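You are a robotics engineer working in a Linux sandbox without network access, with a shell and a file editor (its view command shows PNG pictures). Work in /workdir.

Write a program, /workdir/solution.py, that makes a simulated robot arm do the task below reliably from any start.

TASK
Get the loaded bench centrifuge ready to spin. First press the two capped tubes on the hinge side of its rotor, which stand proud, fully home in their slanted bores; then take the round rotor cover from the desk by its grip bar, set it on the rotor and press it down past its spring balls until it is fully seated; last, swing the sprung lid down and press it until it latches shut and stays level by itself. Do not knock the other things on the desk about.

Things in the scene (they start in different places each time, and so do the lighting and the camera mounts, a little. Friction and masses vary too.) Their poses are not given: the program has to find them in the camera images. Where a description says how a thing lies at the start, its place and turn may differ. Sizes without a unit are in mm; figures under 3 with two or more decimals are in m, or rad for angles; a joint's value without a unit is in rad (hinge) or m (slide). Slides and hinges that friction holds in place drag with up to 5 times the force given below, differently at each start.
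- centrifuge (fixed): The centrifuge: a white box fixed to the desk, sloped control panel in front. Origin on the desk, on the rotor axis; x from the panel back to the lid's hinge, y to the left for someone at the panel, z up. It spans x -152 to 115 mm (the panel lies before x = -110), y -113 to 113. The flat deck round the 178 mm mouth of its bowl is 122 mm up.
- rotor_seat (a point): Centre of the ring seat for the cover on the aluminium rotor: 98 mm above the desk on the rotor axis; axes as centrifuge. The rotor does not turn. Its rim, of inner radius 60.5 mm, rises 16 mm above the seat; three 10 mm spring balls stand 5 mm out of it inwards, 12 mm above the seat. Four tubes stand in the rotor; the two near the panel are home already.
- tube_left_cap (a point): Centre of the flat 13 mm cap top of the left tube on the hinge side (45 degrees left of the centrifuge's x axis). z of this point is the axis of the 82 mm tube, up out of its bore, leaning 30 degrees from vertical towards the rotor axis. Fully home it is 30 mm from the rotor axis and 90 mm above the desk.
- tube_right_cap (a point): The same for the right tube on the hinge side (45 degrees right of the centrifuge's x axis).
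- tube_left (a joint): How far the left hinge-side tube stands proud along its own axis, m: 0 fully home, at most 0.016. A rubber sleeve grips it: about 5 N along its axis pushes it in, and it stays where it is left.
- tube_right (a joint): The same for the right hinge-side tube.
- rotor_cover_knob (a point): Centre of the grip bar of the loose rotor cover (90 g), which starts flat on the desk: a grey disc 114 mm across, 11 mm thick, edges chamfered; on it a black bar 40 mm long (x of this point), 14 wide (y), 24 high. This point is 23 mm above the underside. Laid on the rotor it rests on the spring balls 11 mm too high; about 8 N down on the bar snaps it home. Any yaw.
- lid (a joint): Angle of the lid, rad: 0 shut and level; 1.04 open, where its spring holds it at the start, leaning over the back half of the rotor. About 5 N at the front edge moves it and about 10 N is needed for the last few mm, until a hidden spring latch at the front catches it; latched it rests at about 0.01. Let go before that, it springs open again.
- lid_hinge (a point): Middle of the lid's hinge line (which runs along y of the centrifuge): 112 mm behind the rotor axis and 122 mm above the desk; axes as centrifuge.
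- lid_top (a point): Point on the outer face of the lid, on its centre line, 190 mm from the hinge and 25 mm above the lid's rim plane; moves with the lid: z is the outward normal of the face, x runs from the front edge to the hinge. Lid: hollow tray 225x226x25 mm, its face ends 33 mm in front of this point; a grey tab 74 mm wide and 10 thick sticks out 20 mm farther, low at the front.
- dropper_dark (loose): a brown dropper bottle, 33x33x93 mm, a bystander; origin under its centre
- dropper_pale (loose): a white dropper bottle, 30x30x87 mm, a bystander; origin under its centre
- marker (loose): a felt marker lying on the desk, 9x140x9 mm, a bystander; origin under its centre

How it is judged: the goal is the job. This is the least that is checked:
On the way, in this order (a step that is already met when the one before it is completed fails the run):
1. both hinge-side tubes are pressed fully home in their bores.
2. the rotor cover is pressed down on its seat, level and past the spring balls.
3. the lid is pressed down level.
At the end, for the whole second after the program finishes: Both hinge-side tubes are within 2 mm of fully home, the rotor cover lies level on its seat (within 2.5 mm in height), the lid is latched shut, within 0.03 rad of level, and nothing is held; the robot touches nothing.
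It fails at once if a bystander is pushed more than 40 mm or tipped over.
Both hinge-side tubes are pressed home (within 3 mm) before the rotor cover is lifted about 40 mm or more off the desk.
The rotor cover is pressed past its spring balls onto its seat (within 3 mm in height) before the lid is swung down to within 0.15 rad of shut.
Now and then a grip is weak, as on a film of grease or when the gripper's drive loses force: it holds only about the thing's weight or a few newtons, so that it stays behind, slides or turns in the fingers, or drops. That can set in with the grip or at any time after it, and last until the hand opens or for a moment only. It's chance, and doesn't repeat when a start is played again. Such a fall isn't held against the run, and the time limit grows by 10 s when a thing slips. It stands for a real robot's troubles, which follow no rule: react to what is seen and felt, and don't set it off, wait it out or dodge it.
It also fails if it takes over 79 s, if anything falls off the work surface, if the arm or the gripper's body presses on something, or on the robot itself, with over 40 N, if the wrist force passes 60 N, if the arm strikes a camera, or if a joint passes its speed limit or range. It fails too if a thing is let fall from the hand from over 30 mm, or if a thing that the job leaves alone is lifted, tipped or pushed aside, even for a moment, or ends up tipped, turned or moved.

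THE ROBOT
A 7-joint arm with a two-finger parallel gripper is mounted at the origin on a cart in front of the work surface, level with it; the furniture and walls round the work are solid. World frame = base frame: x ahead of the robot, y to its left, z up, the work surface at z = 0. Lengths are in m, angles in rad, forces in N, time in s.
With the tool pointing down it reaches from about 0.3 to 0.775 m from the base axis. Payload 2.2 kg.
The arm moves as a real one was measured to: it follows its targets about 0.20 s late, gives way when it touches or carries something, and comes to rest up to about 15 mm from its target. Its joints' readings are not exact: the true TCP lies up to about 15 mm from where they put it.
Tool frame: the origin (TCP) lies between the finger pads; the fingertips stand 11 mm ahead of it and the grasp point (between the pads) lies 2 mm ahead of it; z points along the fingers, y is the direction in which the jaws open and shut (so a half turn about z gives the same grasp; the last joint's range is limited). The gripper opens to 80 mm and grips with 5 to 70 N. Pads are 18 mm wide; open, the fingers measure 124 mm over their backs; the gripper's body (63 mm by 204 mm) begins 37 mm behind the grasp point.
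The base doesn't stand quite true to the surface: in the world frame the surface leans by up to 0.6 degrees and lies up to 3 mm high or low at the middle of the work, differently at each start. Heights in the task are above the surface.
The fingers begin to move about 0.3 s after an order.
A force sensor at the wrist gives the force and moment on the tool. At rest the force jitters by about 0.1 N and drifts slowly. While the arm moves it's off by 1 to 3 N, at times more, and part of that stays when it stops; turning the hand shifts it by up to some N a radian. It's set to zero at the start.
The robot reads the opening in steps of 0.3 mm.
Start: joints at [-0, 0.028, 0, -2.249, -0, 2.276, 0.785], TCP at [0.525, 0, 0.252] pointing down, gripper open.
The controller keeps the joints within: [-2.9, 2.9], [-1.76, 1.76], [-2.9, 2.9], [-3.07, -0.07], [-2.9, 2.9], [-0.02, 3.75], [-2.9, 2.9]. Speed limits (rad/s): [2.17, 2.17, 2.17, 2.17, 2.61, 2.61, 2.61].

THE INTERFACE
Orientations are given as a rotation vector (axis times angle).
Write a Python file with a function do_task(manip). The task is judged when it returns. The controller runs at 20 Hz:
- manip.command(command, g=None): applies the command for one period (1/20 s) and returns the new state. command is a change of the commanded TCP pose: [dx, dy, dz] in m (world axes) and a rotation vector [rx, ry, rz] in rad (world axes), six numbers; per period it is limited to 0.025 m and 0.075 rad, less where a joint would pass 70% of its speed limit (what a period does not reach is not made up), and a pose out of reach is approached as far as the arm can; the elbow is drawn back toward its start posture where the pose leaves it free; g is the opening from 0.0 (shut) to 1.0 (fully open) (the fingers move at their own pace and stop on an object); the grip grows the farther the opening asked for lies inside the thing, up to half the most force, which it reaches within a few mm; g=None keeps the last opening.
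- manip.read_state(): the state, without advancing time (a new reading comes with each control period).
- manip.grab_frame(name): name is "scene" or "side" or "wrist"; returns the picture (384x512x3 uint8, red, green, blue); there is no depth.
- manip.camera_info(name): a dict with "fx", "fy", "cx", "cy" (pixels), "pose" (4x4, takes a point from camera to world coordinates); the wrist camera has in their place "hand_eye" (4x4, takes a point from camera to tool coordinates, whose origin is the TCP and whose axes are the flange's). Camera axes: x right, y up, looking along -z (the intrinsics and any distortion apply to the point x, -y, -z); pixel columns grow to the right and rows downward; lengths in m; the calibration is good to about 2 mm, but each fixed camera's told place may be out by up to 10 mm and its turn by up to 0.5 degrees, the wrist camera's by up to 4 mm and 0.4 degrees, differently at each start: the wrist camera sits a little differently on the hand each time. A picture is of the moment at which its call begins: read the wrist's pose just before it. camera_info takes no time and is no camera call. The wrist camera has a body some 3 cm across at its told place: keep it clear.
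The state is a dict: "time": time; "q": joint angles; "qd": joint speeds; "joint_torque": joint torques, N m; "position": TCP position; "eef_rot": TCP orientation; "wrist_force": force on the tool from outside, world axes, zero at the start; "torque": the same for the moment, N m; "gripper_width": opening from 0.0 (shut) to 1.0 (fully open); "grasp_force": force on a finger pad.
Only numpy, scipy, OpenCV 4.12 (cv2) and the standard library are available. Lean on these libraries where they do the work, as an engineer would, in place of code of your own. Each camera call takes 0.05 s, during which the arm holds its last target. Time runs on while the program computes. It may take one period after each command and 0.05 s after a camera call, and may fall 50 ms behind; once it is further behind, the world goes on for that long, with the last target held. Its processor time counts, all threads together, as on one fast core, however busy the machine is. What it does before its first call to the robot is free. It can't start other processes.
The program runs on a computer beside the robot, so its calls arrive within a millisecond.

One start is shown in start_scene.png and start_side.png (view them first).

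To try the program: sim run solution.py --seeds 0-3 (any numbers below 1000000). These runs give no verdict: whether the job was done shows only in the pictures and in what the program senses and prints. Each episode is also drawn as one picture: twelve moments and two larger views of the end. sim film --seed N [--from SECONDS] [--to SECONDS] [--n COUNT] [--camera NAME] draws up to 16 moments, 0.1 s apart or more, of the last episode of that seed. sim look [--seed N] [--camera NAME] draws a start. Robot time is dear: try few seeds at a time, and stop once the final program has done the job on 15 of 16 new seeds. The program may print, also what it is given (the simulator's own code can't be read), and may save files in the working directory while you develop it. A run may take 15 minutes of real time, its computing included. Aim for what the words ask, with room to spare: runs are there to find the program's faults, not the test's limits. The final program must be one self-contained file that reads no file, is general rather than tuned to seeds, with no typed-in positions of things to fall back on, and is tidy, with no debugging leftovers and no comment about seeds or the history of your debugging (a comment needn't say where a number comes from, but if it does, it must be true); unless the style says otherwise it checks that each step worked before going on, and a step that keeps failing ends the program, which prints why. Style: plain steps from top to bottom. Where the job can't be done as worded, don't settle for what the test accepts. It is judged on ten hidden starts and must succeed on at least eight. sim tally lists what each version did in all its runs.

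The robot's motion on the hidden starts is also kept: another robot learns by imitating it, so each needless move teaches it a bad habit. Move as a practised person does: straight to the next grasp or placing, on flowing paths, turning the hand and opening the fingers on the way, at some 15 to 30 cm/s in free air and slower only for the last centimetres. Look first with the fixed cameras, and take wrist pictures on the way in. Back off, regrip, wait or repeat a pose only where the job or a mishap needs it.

View /workdir/start_scene.png

View /workdir/start_side.png

```bash
cd /workdir; ls -la; sim --help; which python python3; python3 -c "import cv2,scipy,numpy;print(cv2.__version__,scipy.__version__,numpy.__version__)"; nproc; python3 -m pip list 2>/dev/null
```

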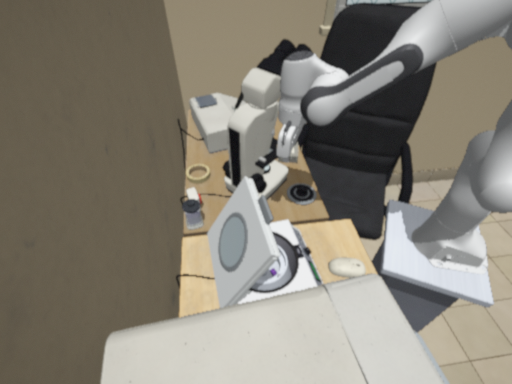

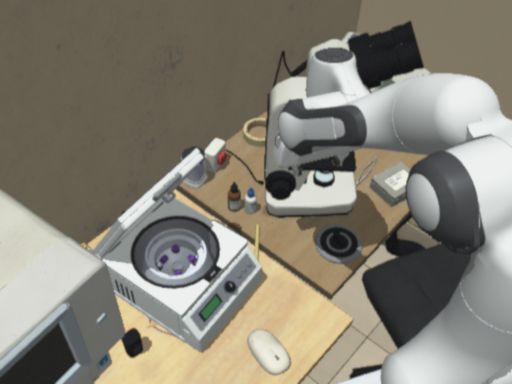

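```text
total 484
drwxr-xr-x  3 agent agent   4096 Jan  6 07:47 .
drwxr-xr-x 23 root  root    4096 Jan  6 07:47 ..
drwxr-xr-x  2 agent agent   4096 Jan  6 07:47 pics
-rw-r--r--  1 agent agent 232458 Jan  1  1970 start_scene.png
-rw-r--r--  1 agent agent 248111 Jan  1  1970 start_side.png
usage: sim [-h] {run,look,film,tally} ...

positional arguments:
  {run,look,film,tally}

options:
  -h, --help            show this help message and exit
/bin/python
/bin/python3
4.12.0 1.16.1 2.3.5
4
```

```bash
cd /workdir; for c in run look film tally; do sim $c --help; done; ls pics; sim tally
```

```text
usage: sim run [-h] [--seeds SEEDS] [--film] program

positional arguments:
  program

options:
  -h, --help     show this help message and exit
  --seeds SEEDS
  --film
usage: sim look [-h] [--seed SEED] [--camera CAMERA]

options:
  -h, --help       show this help message and exit
  --seed SEED
  --camera CAMERA
usage: sim film [-h] [--seed SEED] [--from START] [--to STOP] [--n N]
                [--camera CAMERA]

options:
  -h, --help       show this help message and exit
  --seed SEED
  --from START
  --to STOP
  --n N
  --camera CAMERA
usage: sim tally [-h] [program]

positional arguments:
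  program

options:
  -h, --help  show this help message and exit
no runs yet
```

```bash
cd /workdir; for s in 0 1 2 3; do sim look --seed $s; done; sim look --seed 0 --camera wrist; ls -la pics
```

```text
picture: /workdir/pics/look_1.png
picture: /workdir/pics/look_2.png
picture: /workdir/pics/look_3.png
picture: /workdir/pics/look_4.png
picture: /workdir/pics/look_5.png
total 1144
drwxr-xr-x 2 agent agent   4096 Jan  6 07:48 .
drwxr-xr-x 3 agent agent   4096 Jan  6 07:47 ..
-rw-r--r-- 1 agent agent 218804 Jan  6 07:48 look_1.png
-rw-r--r-- 1 agent agent 223176 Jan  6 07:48 look_2.png
-rw-r--r-- 1 agent agent 229909 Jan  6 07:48 look_3.png
-rw-r--r-- 1 agent agent 227027 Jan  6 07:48 look_4.png
-rw-r--r-- 1 agent agent 250728 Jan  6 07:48 look_5.png
```

View /workdir/pics/look_1.png

View /workdir/pics/look_2.png

View /workdir/pics/look_5.png

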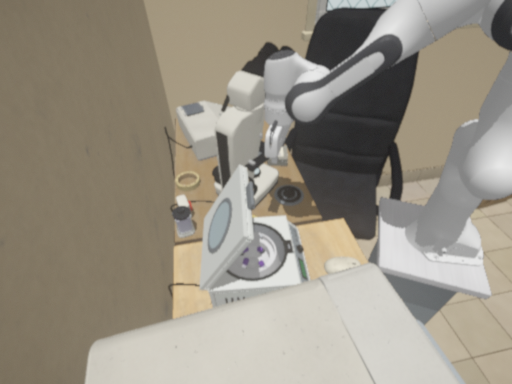

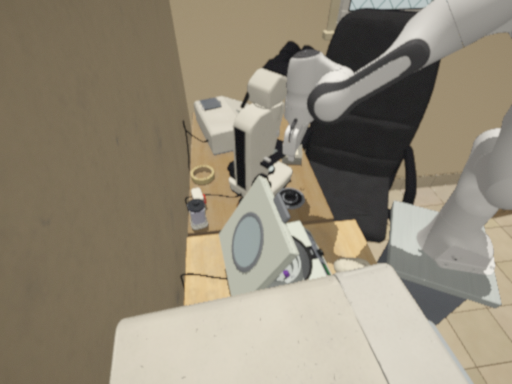

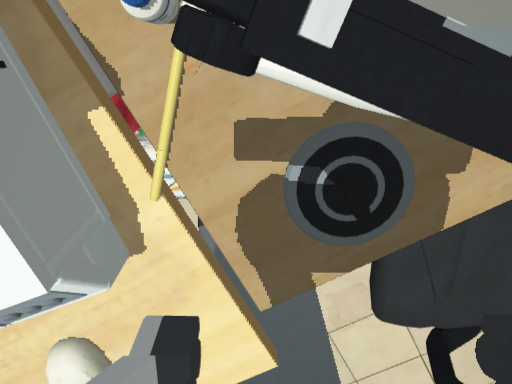

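```bash
mkdir -p /workdir/dev /workdir/data; cd /workdir; cat > dev/cap.py <<'E'
import numpy as np, pickle, time, os, glob
def do_task(manip):
    d={}
    d['state']=manip.read_state()
    for n in ('scene','side','wrist'):
        d[n]=manip.grab_frame(n); d[n+'_info']=manip.camera_info(n)
    k=len(glob.glob('/workdir/data/cap_*.pkl'))
    import hashlib
    h=hashlib.md5(d['side'].tobytes()).hexdigest()[:6]
    print(h, os.getcwd())
    np.set_printoptions(precision=4,suppress=True)
    for n in ('scene','side','wrist'): print(n,d[n+'_info'])
    print(d['state'])
    pickle.dump(d,open('cap_%s.pkl'%h,'wb'))
E
time sim run dev/cap.py --seeds 0-1; ls . data
```

```text
seed 0: ran (1.45 s)
  peaks (forces smoothed over 0.04 s; joint_speed as a share of its limit): {'wrist_N': 0.04, 'joint_speed': 0.0}
  printed:
    0d40f0 /workdir
    scene {'fx': 282.10589403542224, 'fy': 282.10589403542224, 'cx': 251.37608498100954, 'cy': 193.07902463706975, 'pose': array([[-0.9466,  0.2131, -0.2418,  0.348 ],
           [-0.3218, -0.6666,  0.6723,  0.7179],
           [-0.0179,  0.7143,  0.6996,  0.7724],
           [ 0.    ,  0.    ,  0.    ,  1.    ]])}
    side {'fx': 591.4069666949617, 'fy': 591.4069666949617, 'cx': 242.5209688058681, 'cy': 188.9561806148953, 'pose': array([[-0.3353,  0.6944, -0.6367, -0.28  ],
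           [-0.9419, -0.2607,  0.2117,  0.4388],
           [-0.019 ,  0.6708,  0.7414,  1.1627],
           [ 0.    ,  0.    ,  0.    ,  1.    ]])}
    wrist {'fx': 386.3983855846322, 'fy': 386.3983855846322, 'cx': 251.33220147161072, 'cy': 194.2378470606043, 'hand_eye': array([[ 0.    ,  0.9408,  0.339 ,  0.0727],
           [ 1.    , -0.0001,  0.0002, -0.0237],
           [ 0.0002,  0.339 , -0.9408, -0.0811],
           [ 0.    ,  0.    ,  0.    ,  1.    ]])}
    {'time': 0.0, 'q': array([-0.0001,  0.0282,  0.0001, -2.2482, -0.    ,  2.2764,  0.7854]), 'qd': array([-0.0011, -0.0008, -0.0008, -0.0006,  0.0004,  0.0017,  0.0004]), 'joint_torque': array([ -0.2065, -29.2126,  -0.1026,  20.8029,   0.4743,   2.2434,
             0.0136]), 'position': array([0.5252, 0.    , 0.2522]), 'eef_rot': array([-3.1416,  0.    , -0.0001]), 'wrist_force': array([0., 0., 0.]), 'torque': array([-0.0039, -0.0025, -0.0059]), 'grasp_force': 0.0, 'gripper_width': 0.9999503105590062}
seed 1: ran (1.45 s)
  peaks (forces smoothed over 0.04 s; joint_speed as a share of its limit): {'wrist_N': 0.04, 'joint_speed': 0.0}
  printed:
    b456b4 /workdir
    scene {'fx': 282.10589403542224, 'fy': 282.10589403542224, 'cx': 251.37608498100954, 'cy': 193.07902463706975, 'pose': array([[-0.9235,  0.2715, -0.271 ,  0.3721],
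           [-0.3836, -0.648 ,  0.658 ,  0.7422],
           [ 0.0031,  0.7116,  0.7026,  0.7667],
           [ 0.    ,  0.    ,  0.    ,  1.    ]])}
    side {'fx': 591.4069666949617, 'fy': 591.4069666949617, 'cx': 242.5209688058681, 'cy': 188.9561806148953, 'pose': array([[-0.3499,  0.7115, -0.6093, -0.2527],
           [-0.9368, -0.2659,  0.2274,  0.4505],
           [-0.0003,  0.6504,  0.7596,  1.1887],
           [ 0.    ,  0.    ,  0.    ,  1.    ]])}
    wrist {'fx': 386.3983855846322, 'fy': 386.3983855846322, 'cx': 251.33220147161072, 'cy': 194.2378470606043, 'hand_eye': array([[ 0.    ,  0.9408,  0.339 ,  0.0727],
           [ 1.    , -0.0001,  0.0002, -0.0237],
           [ 0.0002,  0.339 , -0.9408, -0.0811],
           [ 0.    ,  0.    ,  0.    ,  1.    ]])}
    {'time': 0.0, 'q': array([-0.0001,  0.0282,  0.0001, -2.2482,  0.    ,  2.2765,  0.7854]), 'qd': array([-0.0009,  0.0001,  0.0011,  0.0012,  0.0007,  0.0009,  0.0004]), 'joint_torque': array([ -0.0315, -28.9882,   0.0837,  20.9427,   0.5166,   2.2752,
             0.0126]), 'position': array([0.5252, 0.    , 0.2521]), 'eef_rot': array([-3.1416, -0.    , -0.0001]), 'wrist_force': array([0., 0., 0.]), 'torque': array([ 0.0058, -0.0133,  0.0039]), 'grasp_force': 0.0, 'gripper_width': 0.9999503105590062}
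2 run
.:
cap_0d40f0.pkl
cap_b456b4.pkl
data
dev
pics
start_scene.png
start_side.png

data:

real	0m2.855s
user	0m0.019s
sys	0m0.016s
```

```bash
cd /workdir; mv cap_0d40f0.pkl data/cap_0.pkl; mv cap_b456b4.pkl data/cap_1.pkl
sed -i '/^    for n in (.scene.,.side.,.wrist.): print/d; /print(d\[.state/d' dev/cap.py
for s in 2 3 4 5 6 7 8 9 10 11; do sim run dev/cap.py --seeds $s >/dev/null; mv cap_*.pkl data/cap_$s.pkl; done
cat > dev/mont.py <<'E'
import pickle,cv2,numpy as np
D=[pickle.load(open(f'/workdir/data/cap_{s}.pkl','rb')) for s in range(12)]
for n in ('scene','side','wrist'):
    im=np.vstack([np.hstack([D[r*4+c][n] for c in range(4)]) for r in range(3)])
    cv2.imwrite(f'/workdir/pics/m_{n}.png',im[:,:,::-1])
E
python3 dev/mont.py
```

View /workdir/pics/m_side.png

View /workdir/pics/m_scene.png

View /workdir/pics/m_wrist.png

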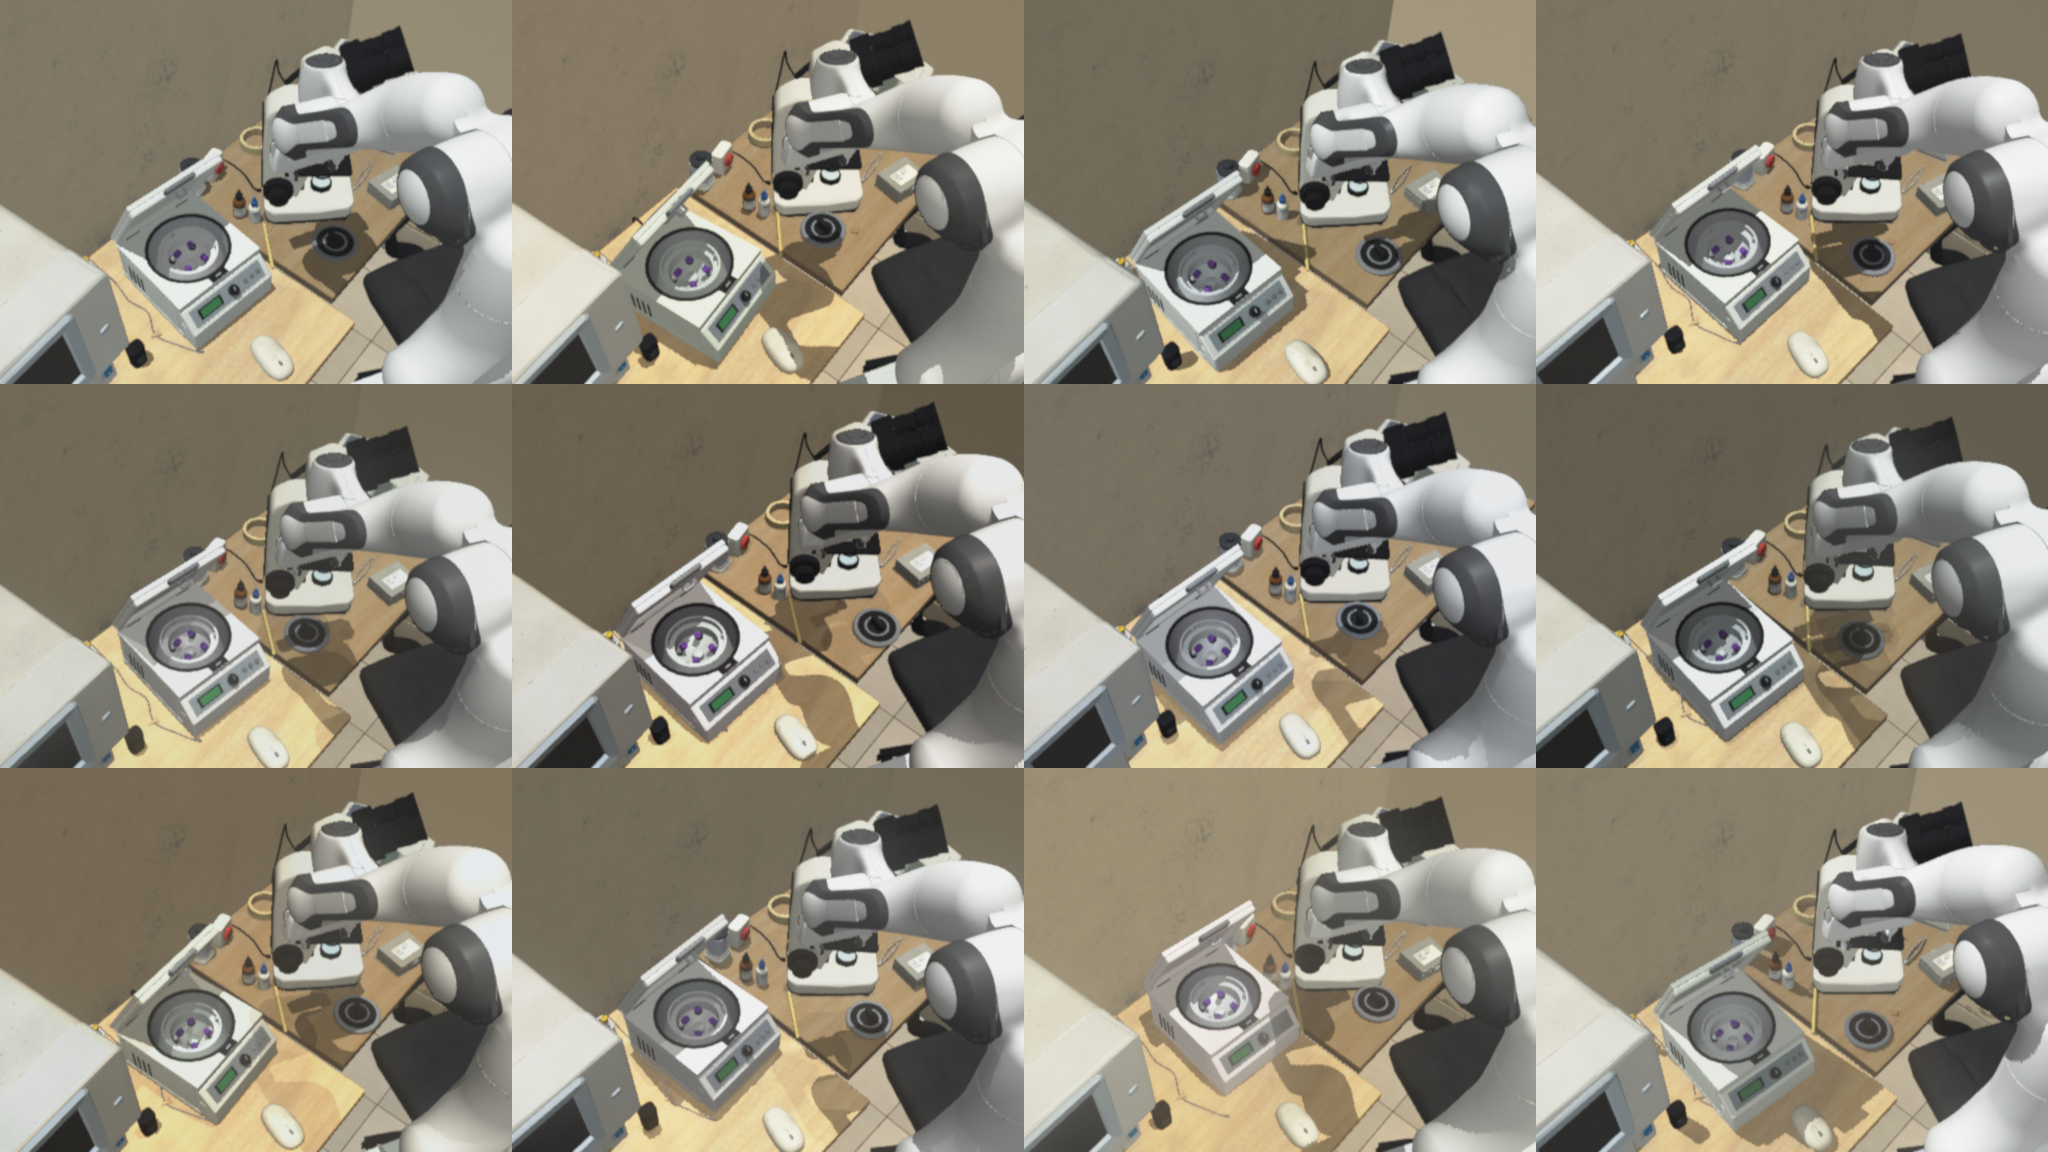

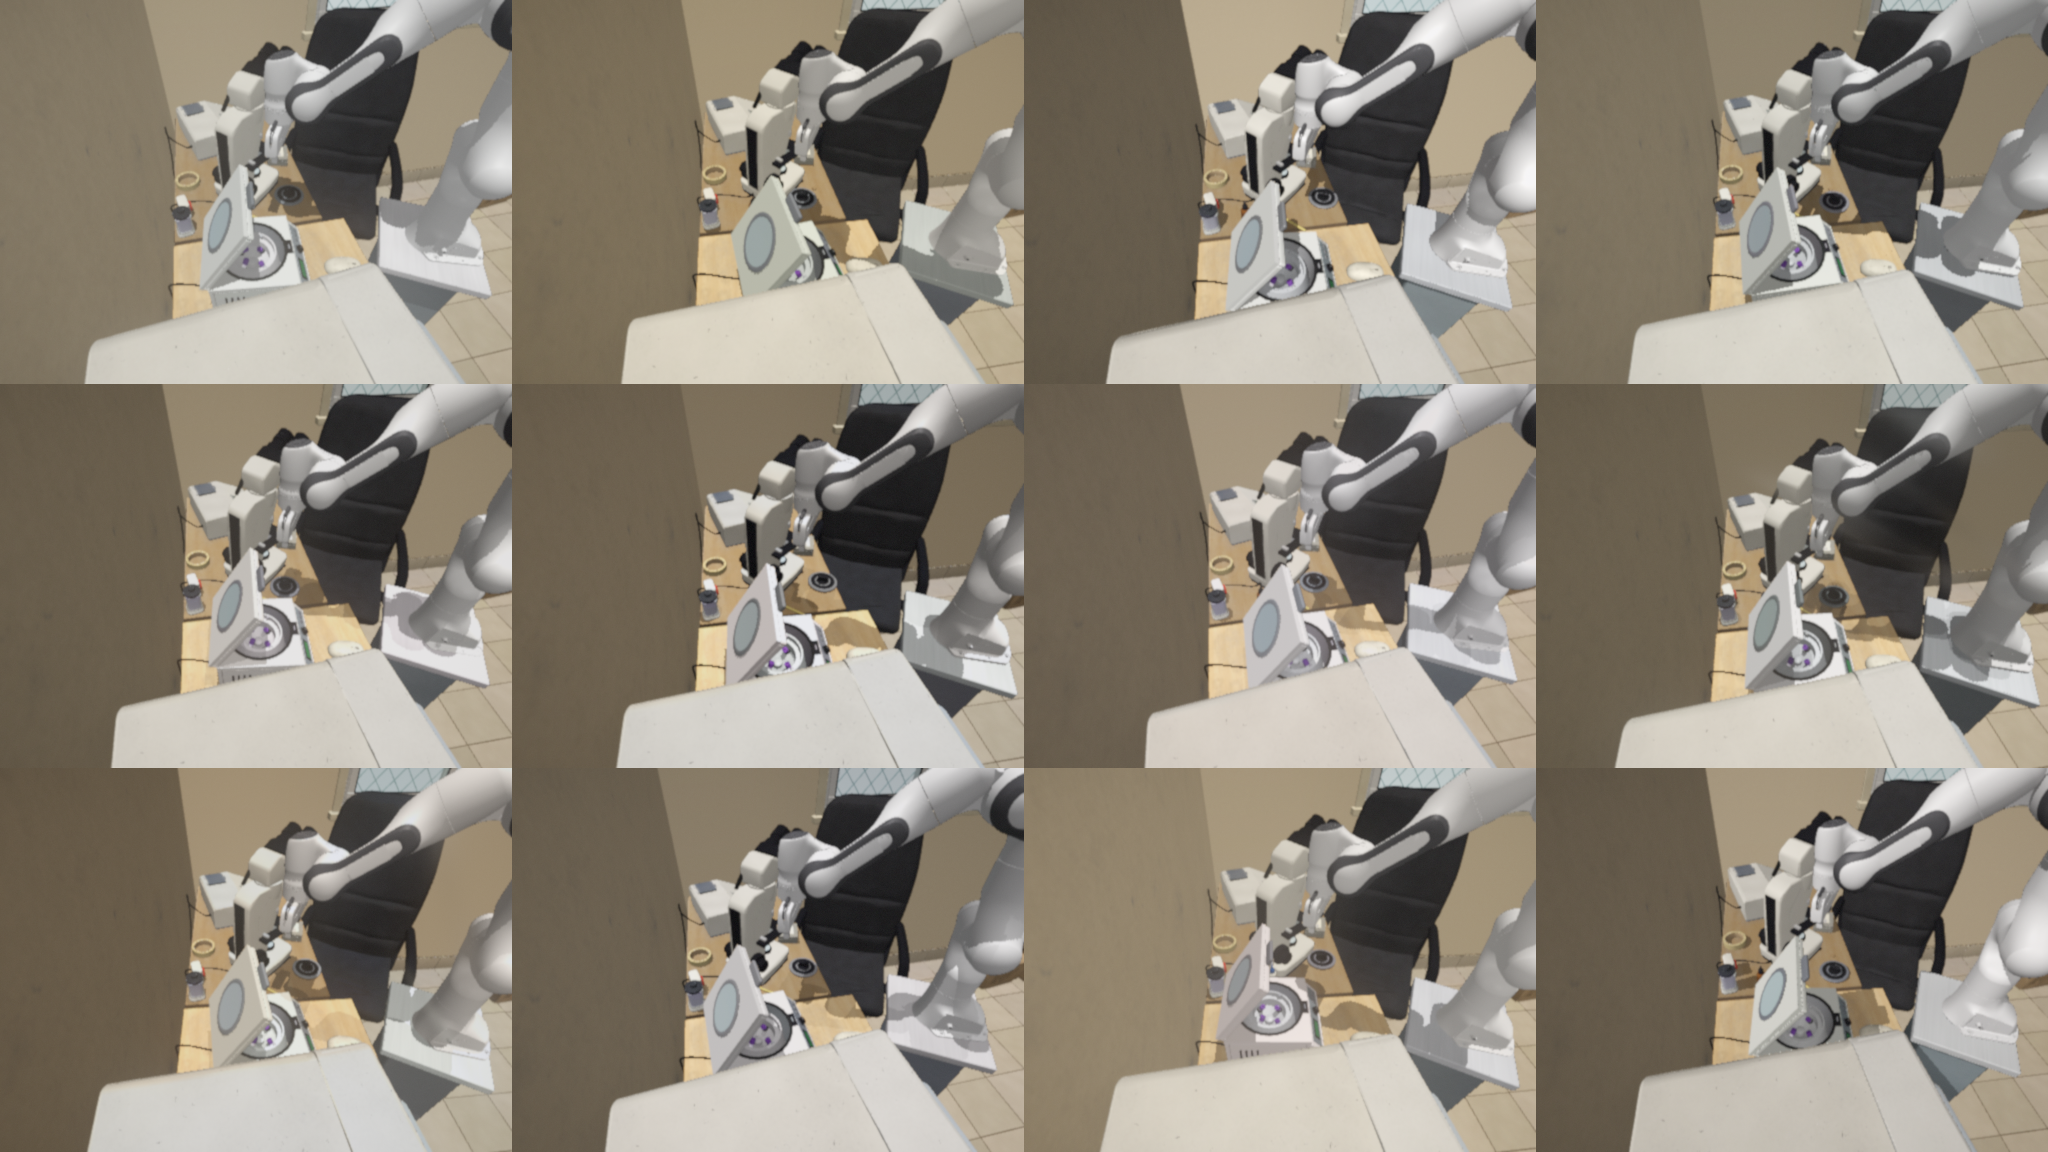

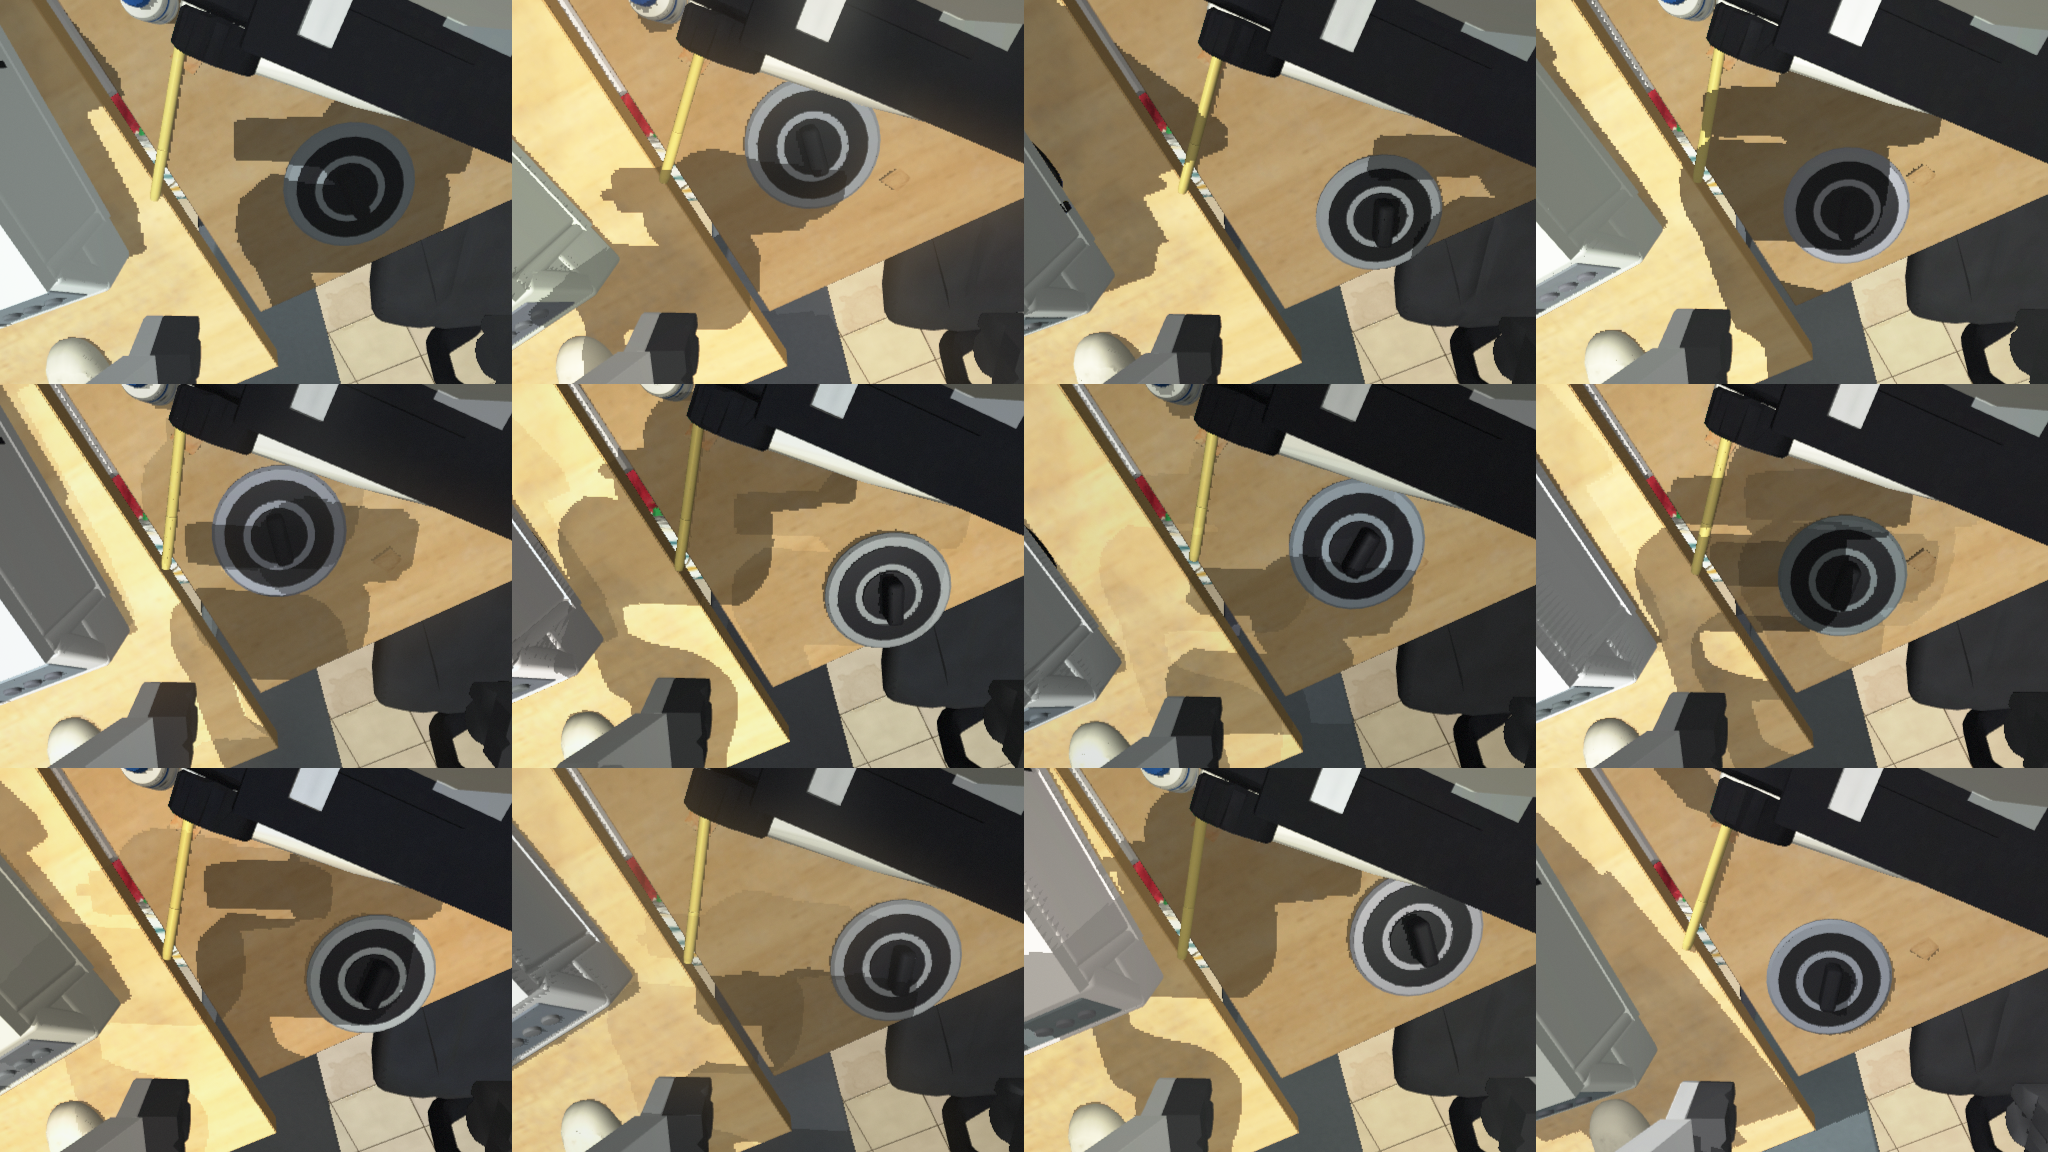

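```bash
cd /workdir; cat > dev/zoom.py <<'E'
import pickle,cv2,numpy as np
D=[pickle.load(open(f'/workdir/data/cap_{s}.pkl','rb')) for s in range(12)]
a=cv2.resize(D[0]['side'][120:370,90:400],None,fx=5,fy=5,interpolation=cv2.INTER_CUBIC)
cv2.imwrite('pics/z1.png',a[:,:,::-1])
cs=[(350,185),(300,143),(355,212),(310,205),(278,146),(375,205),(333,160),(307,192),(370,205),(384,192),(391,167),(294,208)]
t=[]
for d,c in zip(D,cs):
    p=d['wrist'][c[1]-75:c[1]+75,c[0]-75:c[0]+75].astype(float)/255
    t.append(cv2.resize((p**0.5*255).astype(np.uint8),None,fx=3,fy=3,interpolation=cv2.INTER_CUBIC))
cv2.imwrite('pics/z2.png',np.vstack([np.hstack(t[i*4:i*4+4]) for i in range(3)])[:,:,::-1])
a=cv2.resize(D[0]['scene'][30:330,150:400],None,fx=4,fy=4,interpolation=cv2.INTER_CUBIC)
cv2.imwrite('pics/z3.png',a[:,:,::-1])
np.set_printoptions(precision=4,suppress=True)
for d in D: print(d['wrist_info']['hand_eye'][:3].ravel(), d['wrist_info']['fx'],d['side_info']['pose'][:3,3])
E
python3 dev/zoom.py
```

View /workdir/pics/z1.png

View /workdir/pics/z2.png

View /workdir/pics/z3.png

```text
[ 0.      0.9408  0.339   0.0727  1.     -0.0001  0.0002 -0.0237  0.0002
  0.339  -0.9408 -0.0811] 386.3983855846322 [-0.28    0.4388  1.1627]
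[ 0.      0.9408  0.339   0.0727  1.     -0.0001  0.0002 -0.0237  0.0002
  0.339  -0.9408 -0.0811] 386.3983855846322 [-0.2527  0.4505  1.1887]
[ 0.      0.9408  0.339   0.0727  1.     -0.0001  0.0002 -0.0237  0.0002
  0.339  -0.9408 -0.0811] 386.3983855846322 [-0.2584  0.4391  1.1777]
[ 0.      0.9408  0.339   0.0727  1.     -0.0001  0.0002 -0.0237  0.0002
  0.339  -0.9408 -0.0811] 386.3983855846322 [-0.2923  0.4432  1.1651]
[ 0.      0.9408  0.339   0.0727  1.     -0.0001  0.0002 -0.0237  0.0002
  0.339  -0.9408 -0.0811] 386.3983855846322 [-0.2667  0.4519  1.1902]
[ 0.      0.9408  0.339   0.0727  1.     -0.0001  0.0002 -0.0237  0.0002
  0.339  -0.9408 -0.0811] 386.3983855846322 [-0.2535  0.4292  1.1717]
[ 0.      0.9408  0.339   0.0727  1.     -0.0001  0.0002 -0.0237  0.0002
  0.339  -0.9408 -0.0811] 386.3983855846322 [-0.2705  0.4419  1.1947]
[ 0.      0.9408  0.339   0.0727  1.     -0.0001  0.0002 -0.0237  0.0002
  0.339  -0.9408 -0.0811] 386.3983855846322 [-0.2848  0.4191  1.1545]
[ 0.      0.9408  0.339   0.0727  1.     -0.0001  0.0002 -0.0237  0.0002
  0.339  -0.9408 -0.0811] 386.3983855846322 [-0.2487  0.4522  1.1806]
[ 0.      0.9408  0.339   0.0727  1.     -0.0001  0.0002 -0.0237  0.0002
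  0.339  -0.9408 -0.0811] 386.3983855846322 [-0.2543  0.431   1.1679]
[ 0.      0.9408  0.339   0.0727  1.     -0.0001  0.0002 -0.0237  0.0002
  0.339  -0.9408 -0.0811] 386.3983855846322 [-0.258   0.4646  1.1692]
[ 0.      0.9408  0.339   0.0727  1.     -0.0001  0.0002 -0.0237  0.0002
  0.339  -0.9408 -0.0811] 386.3983855846322 [-0.278   0.446   1.1609]
```

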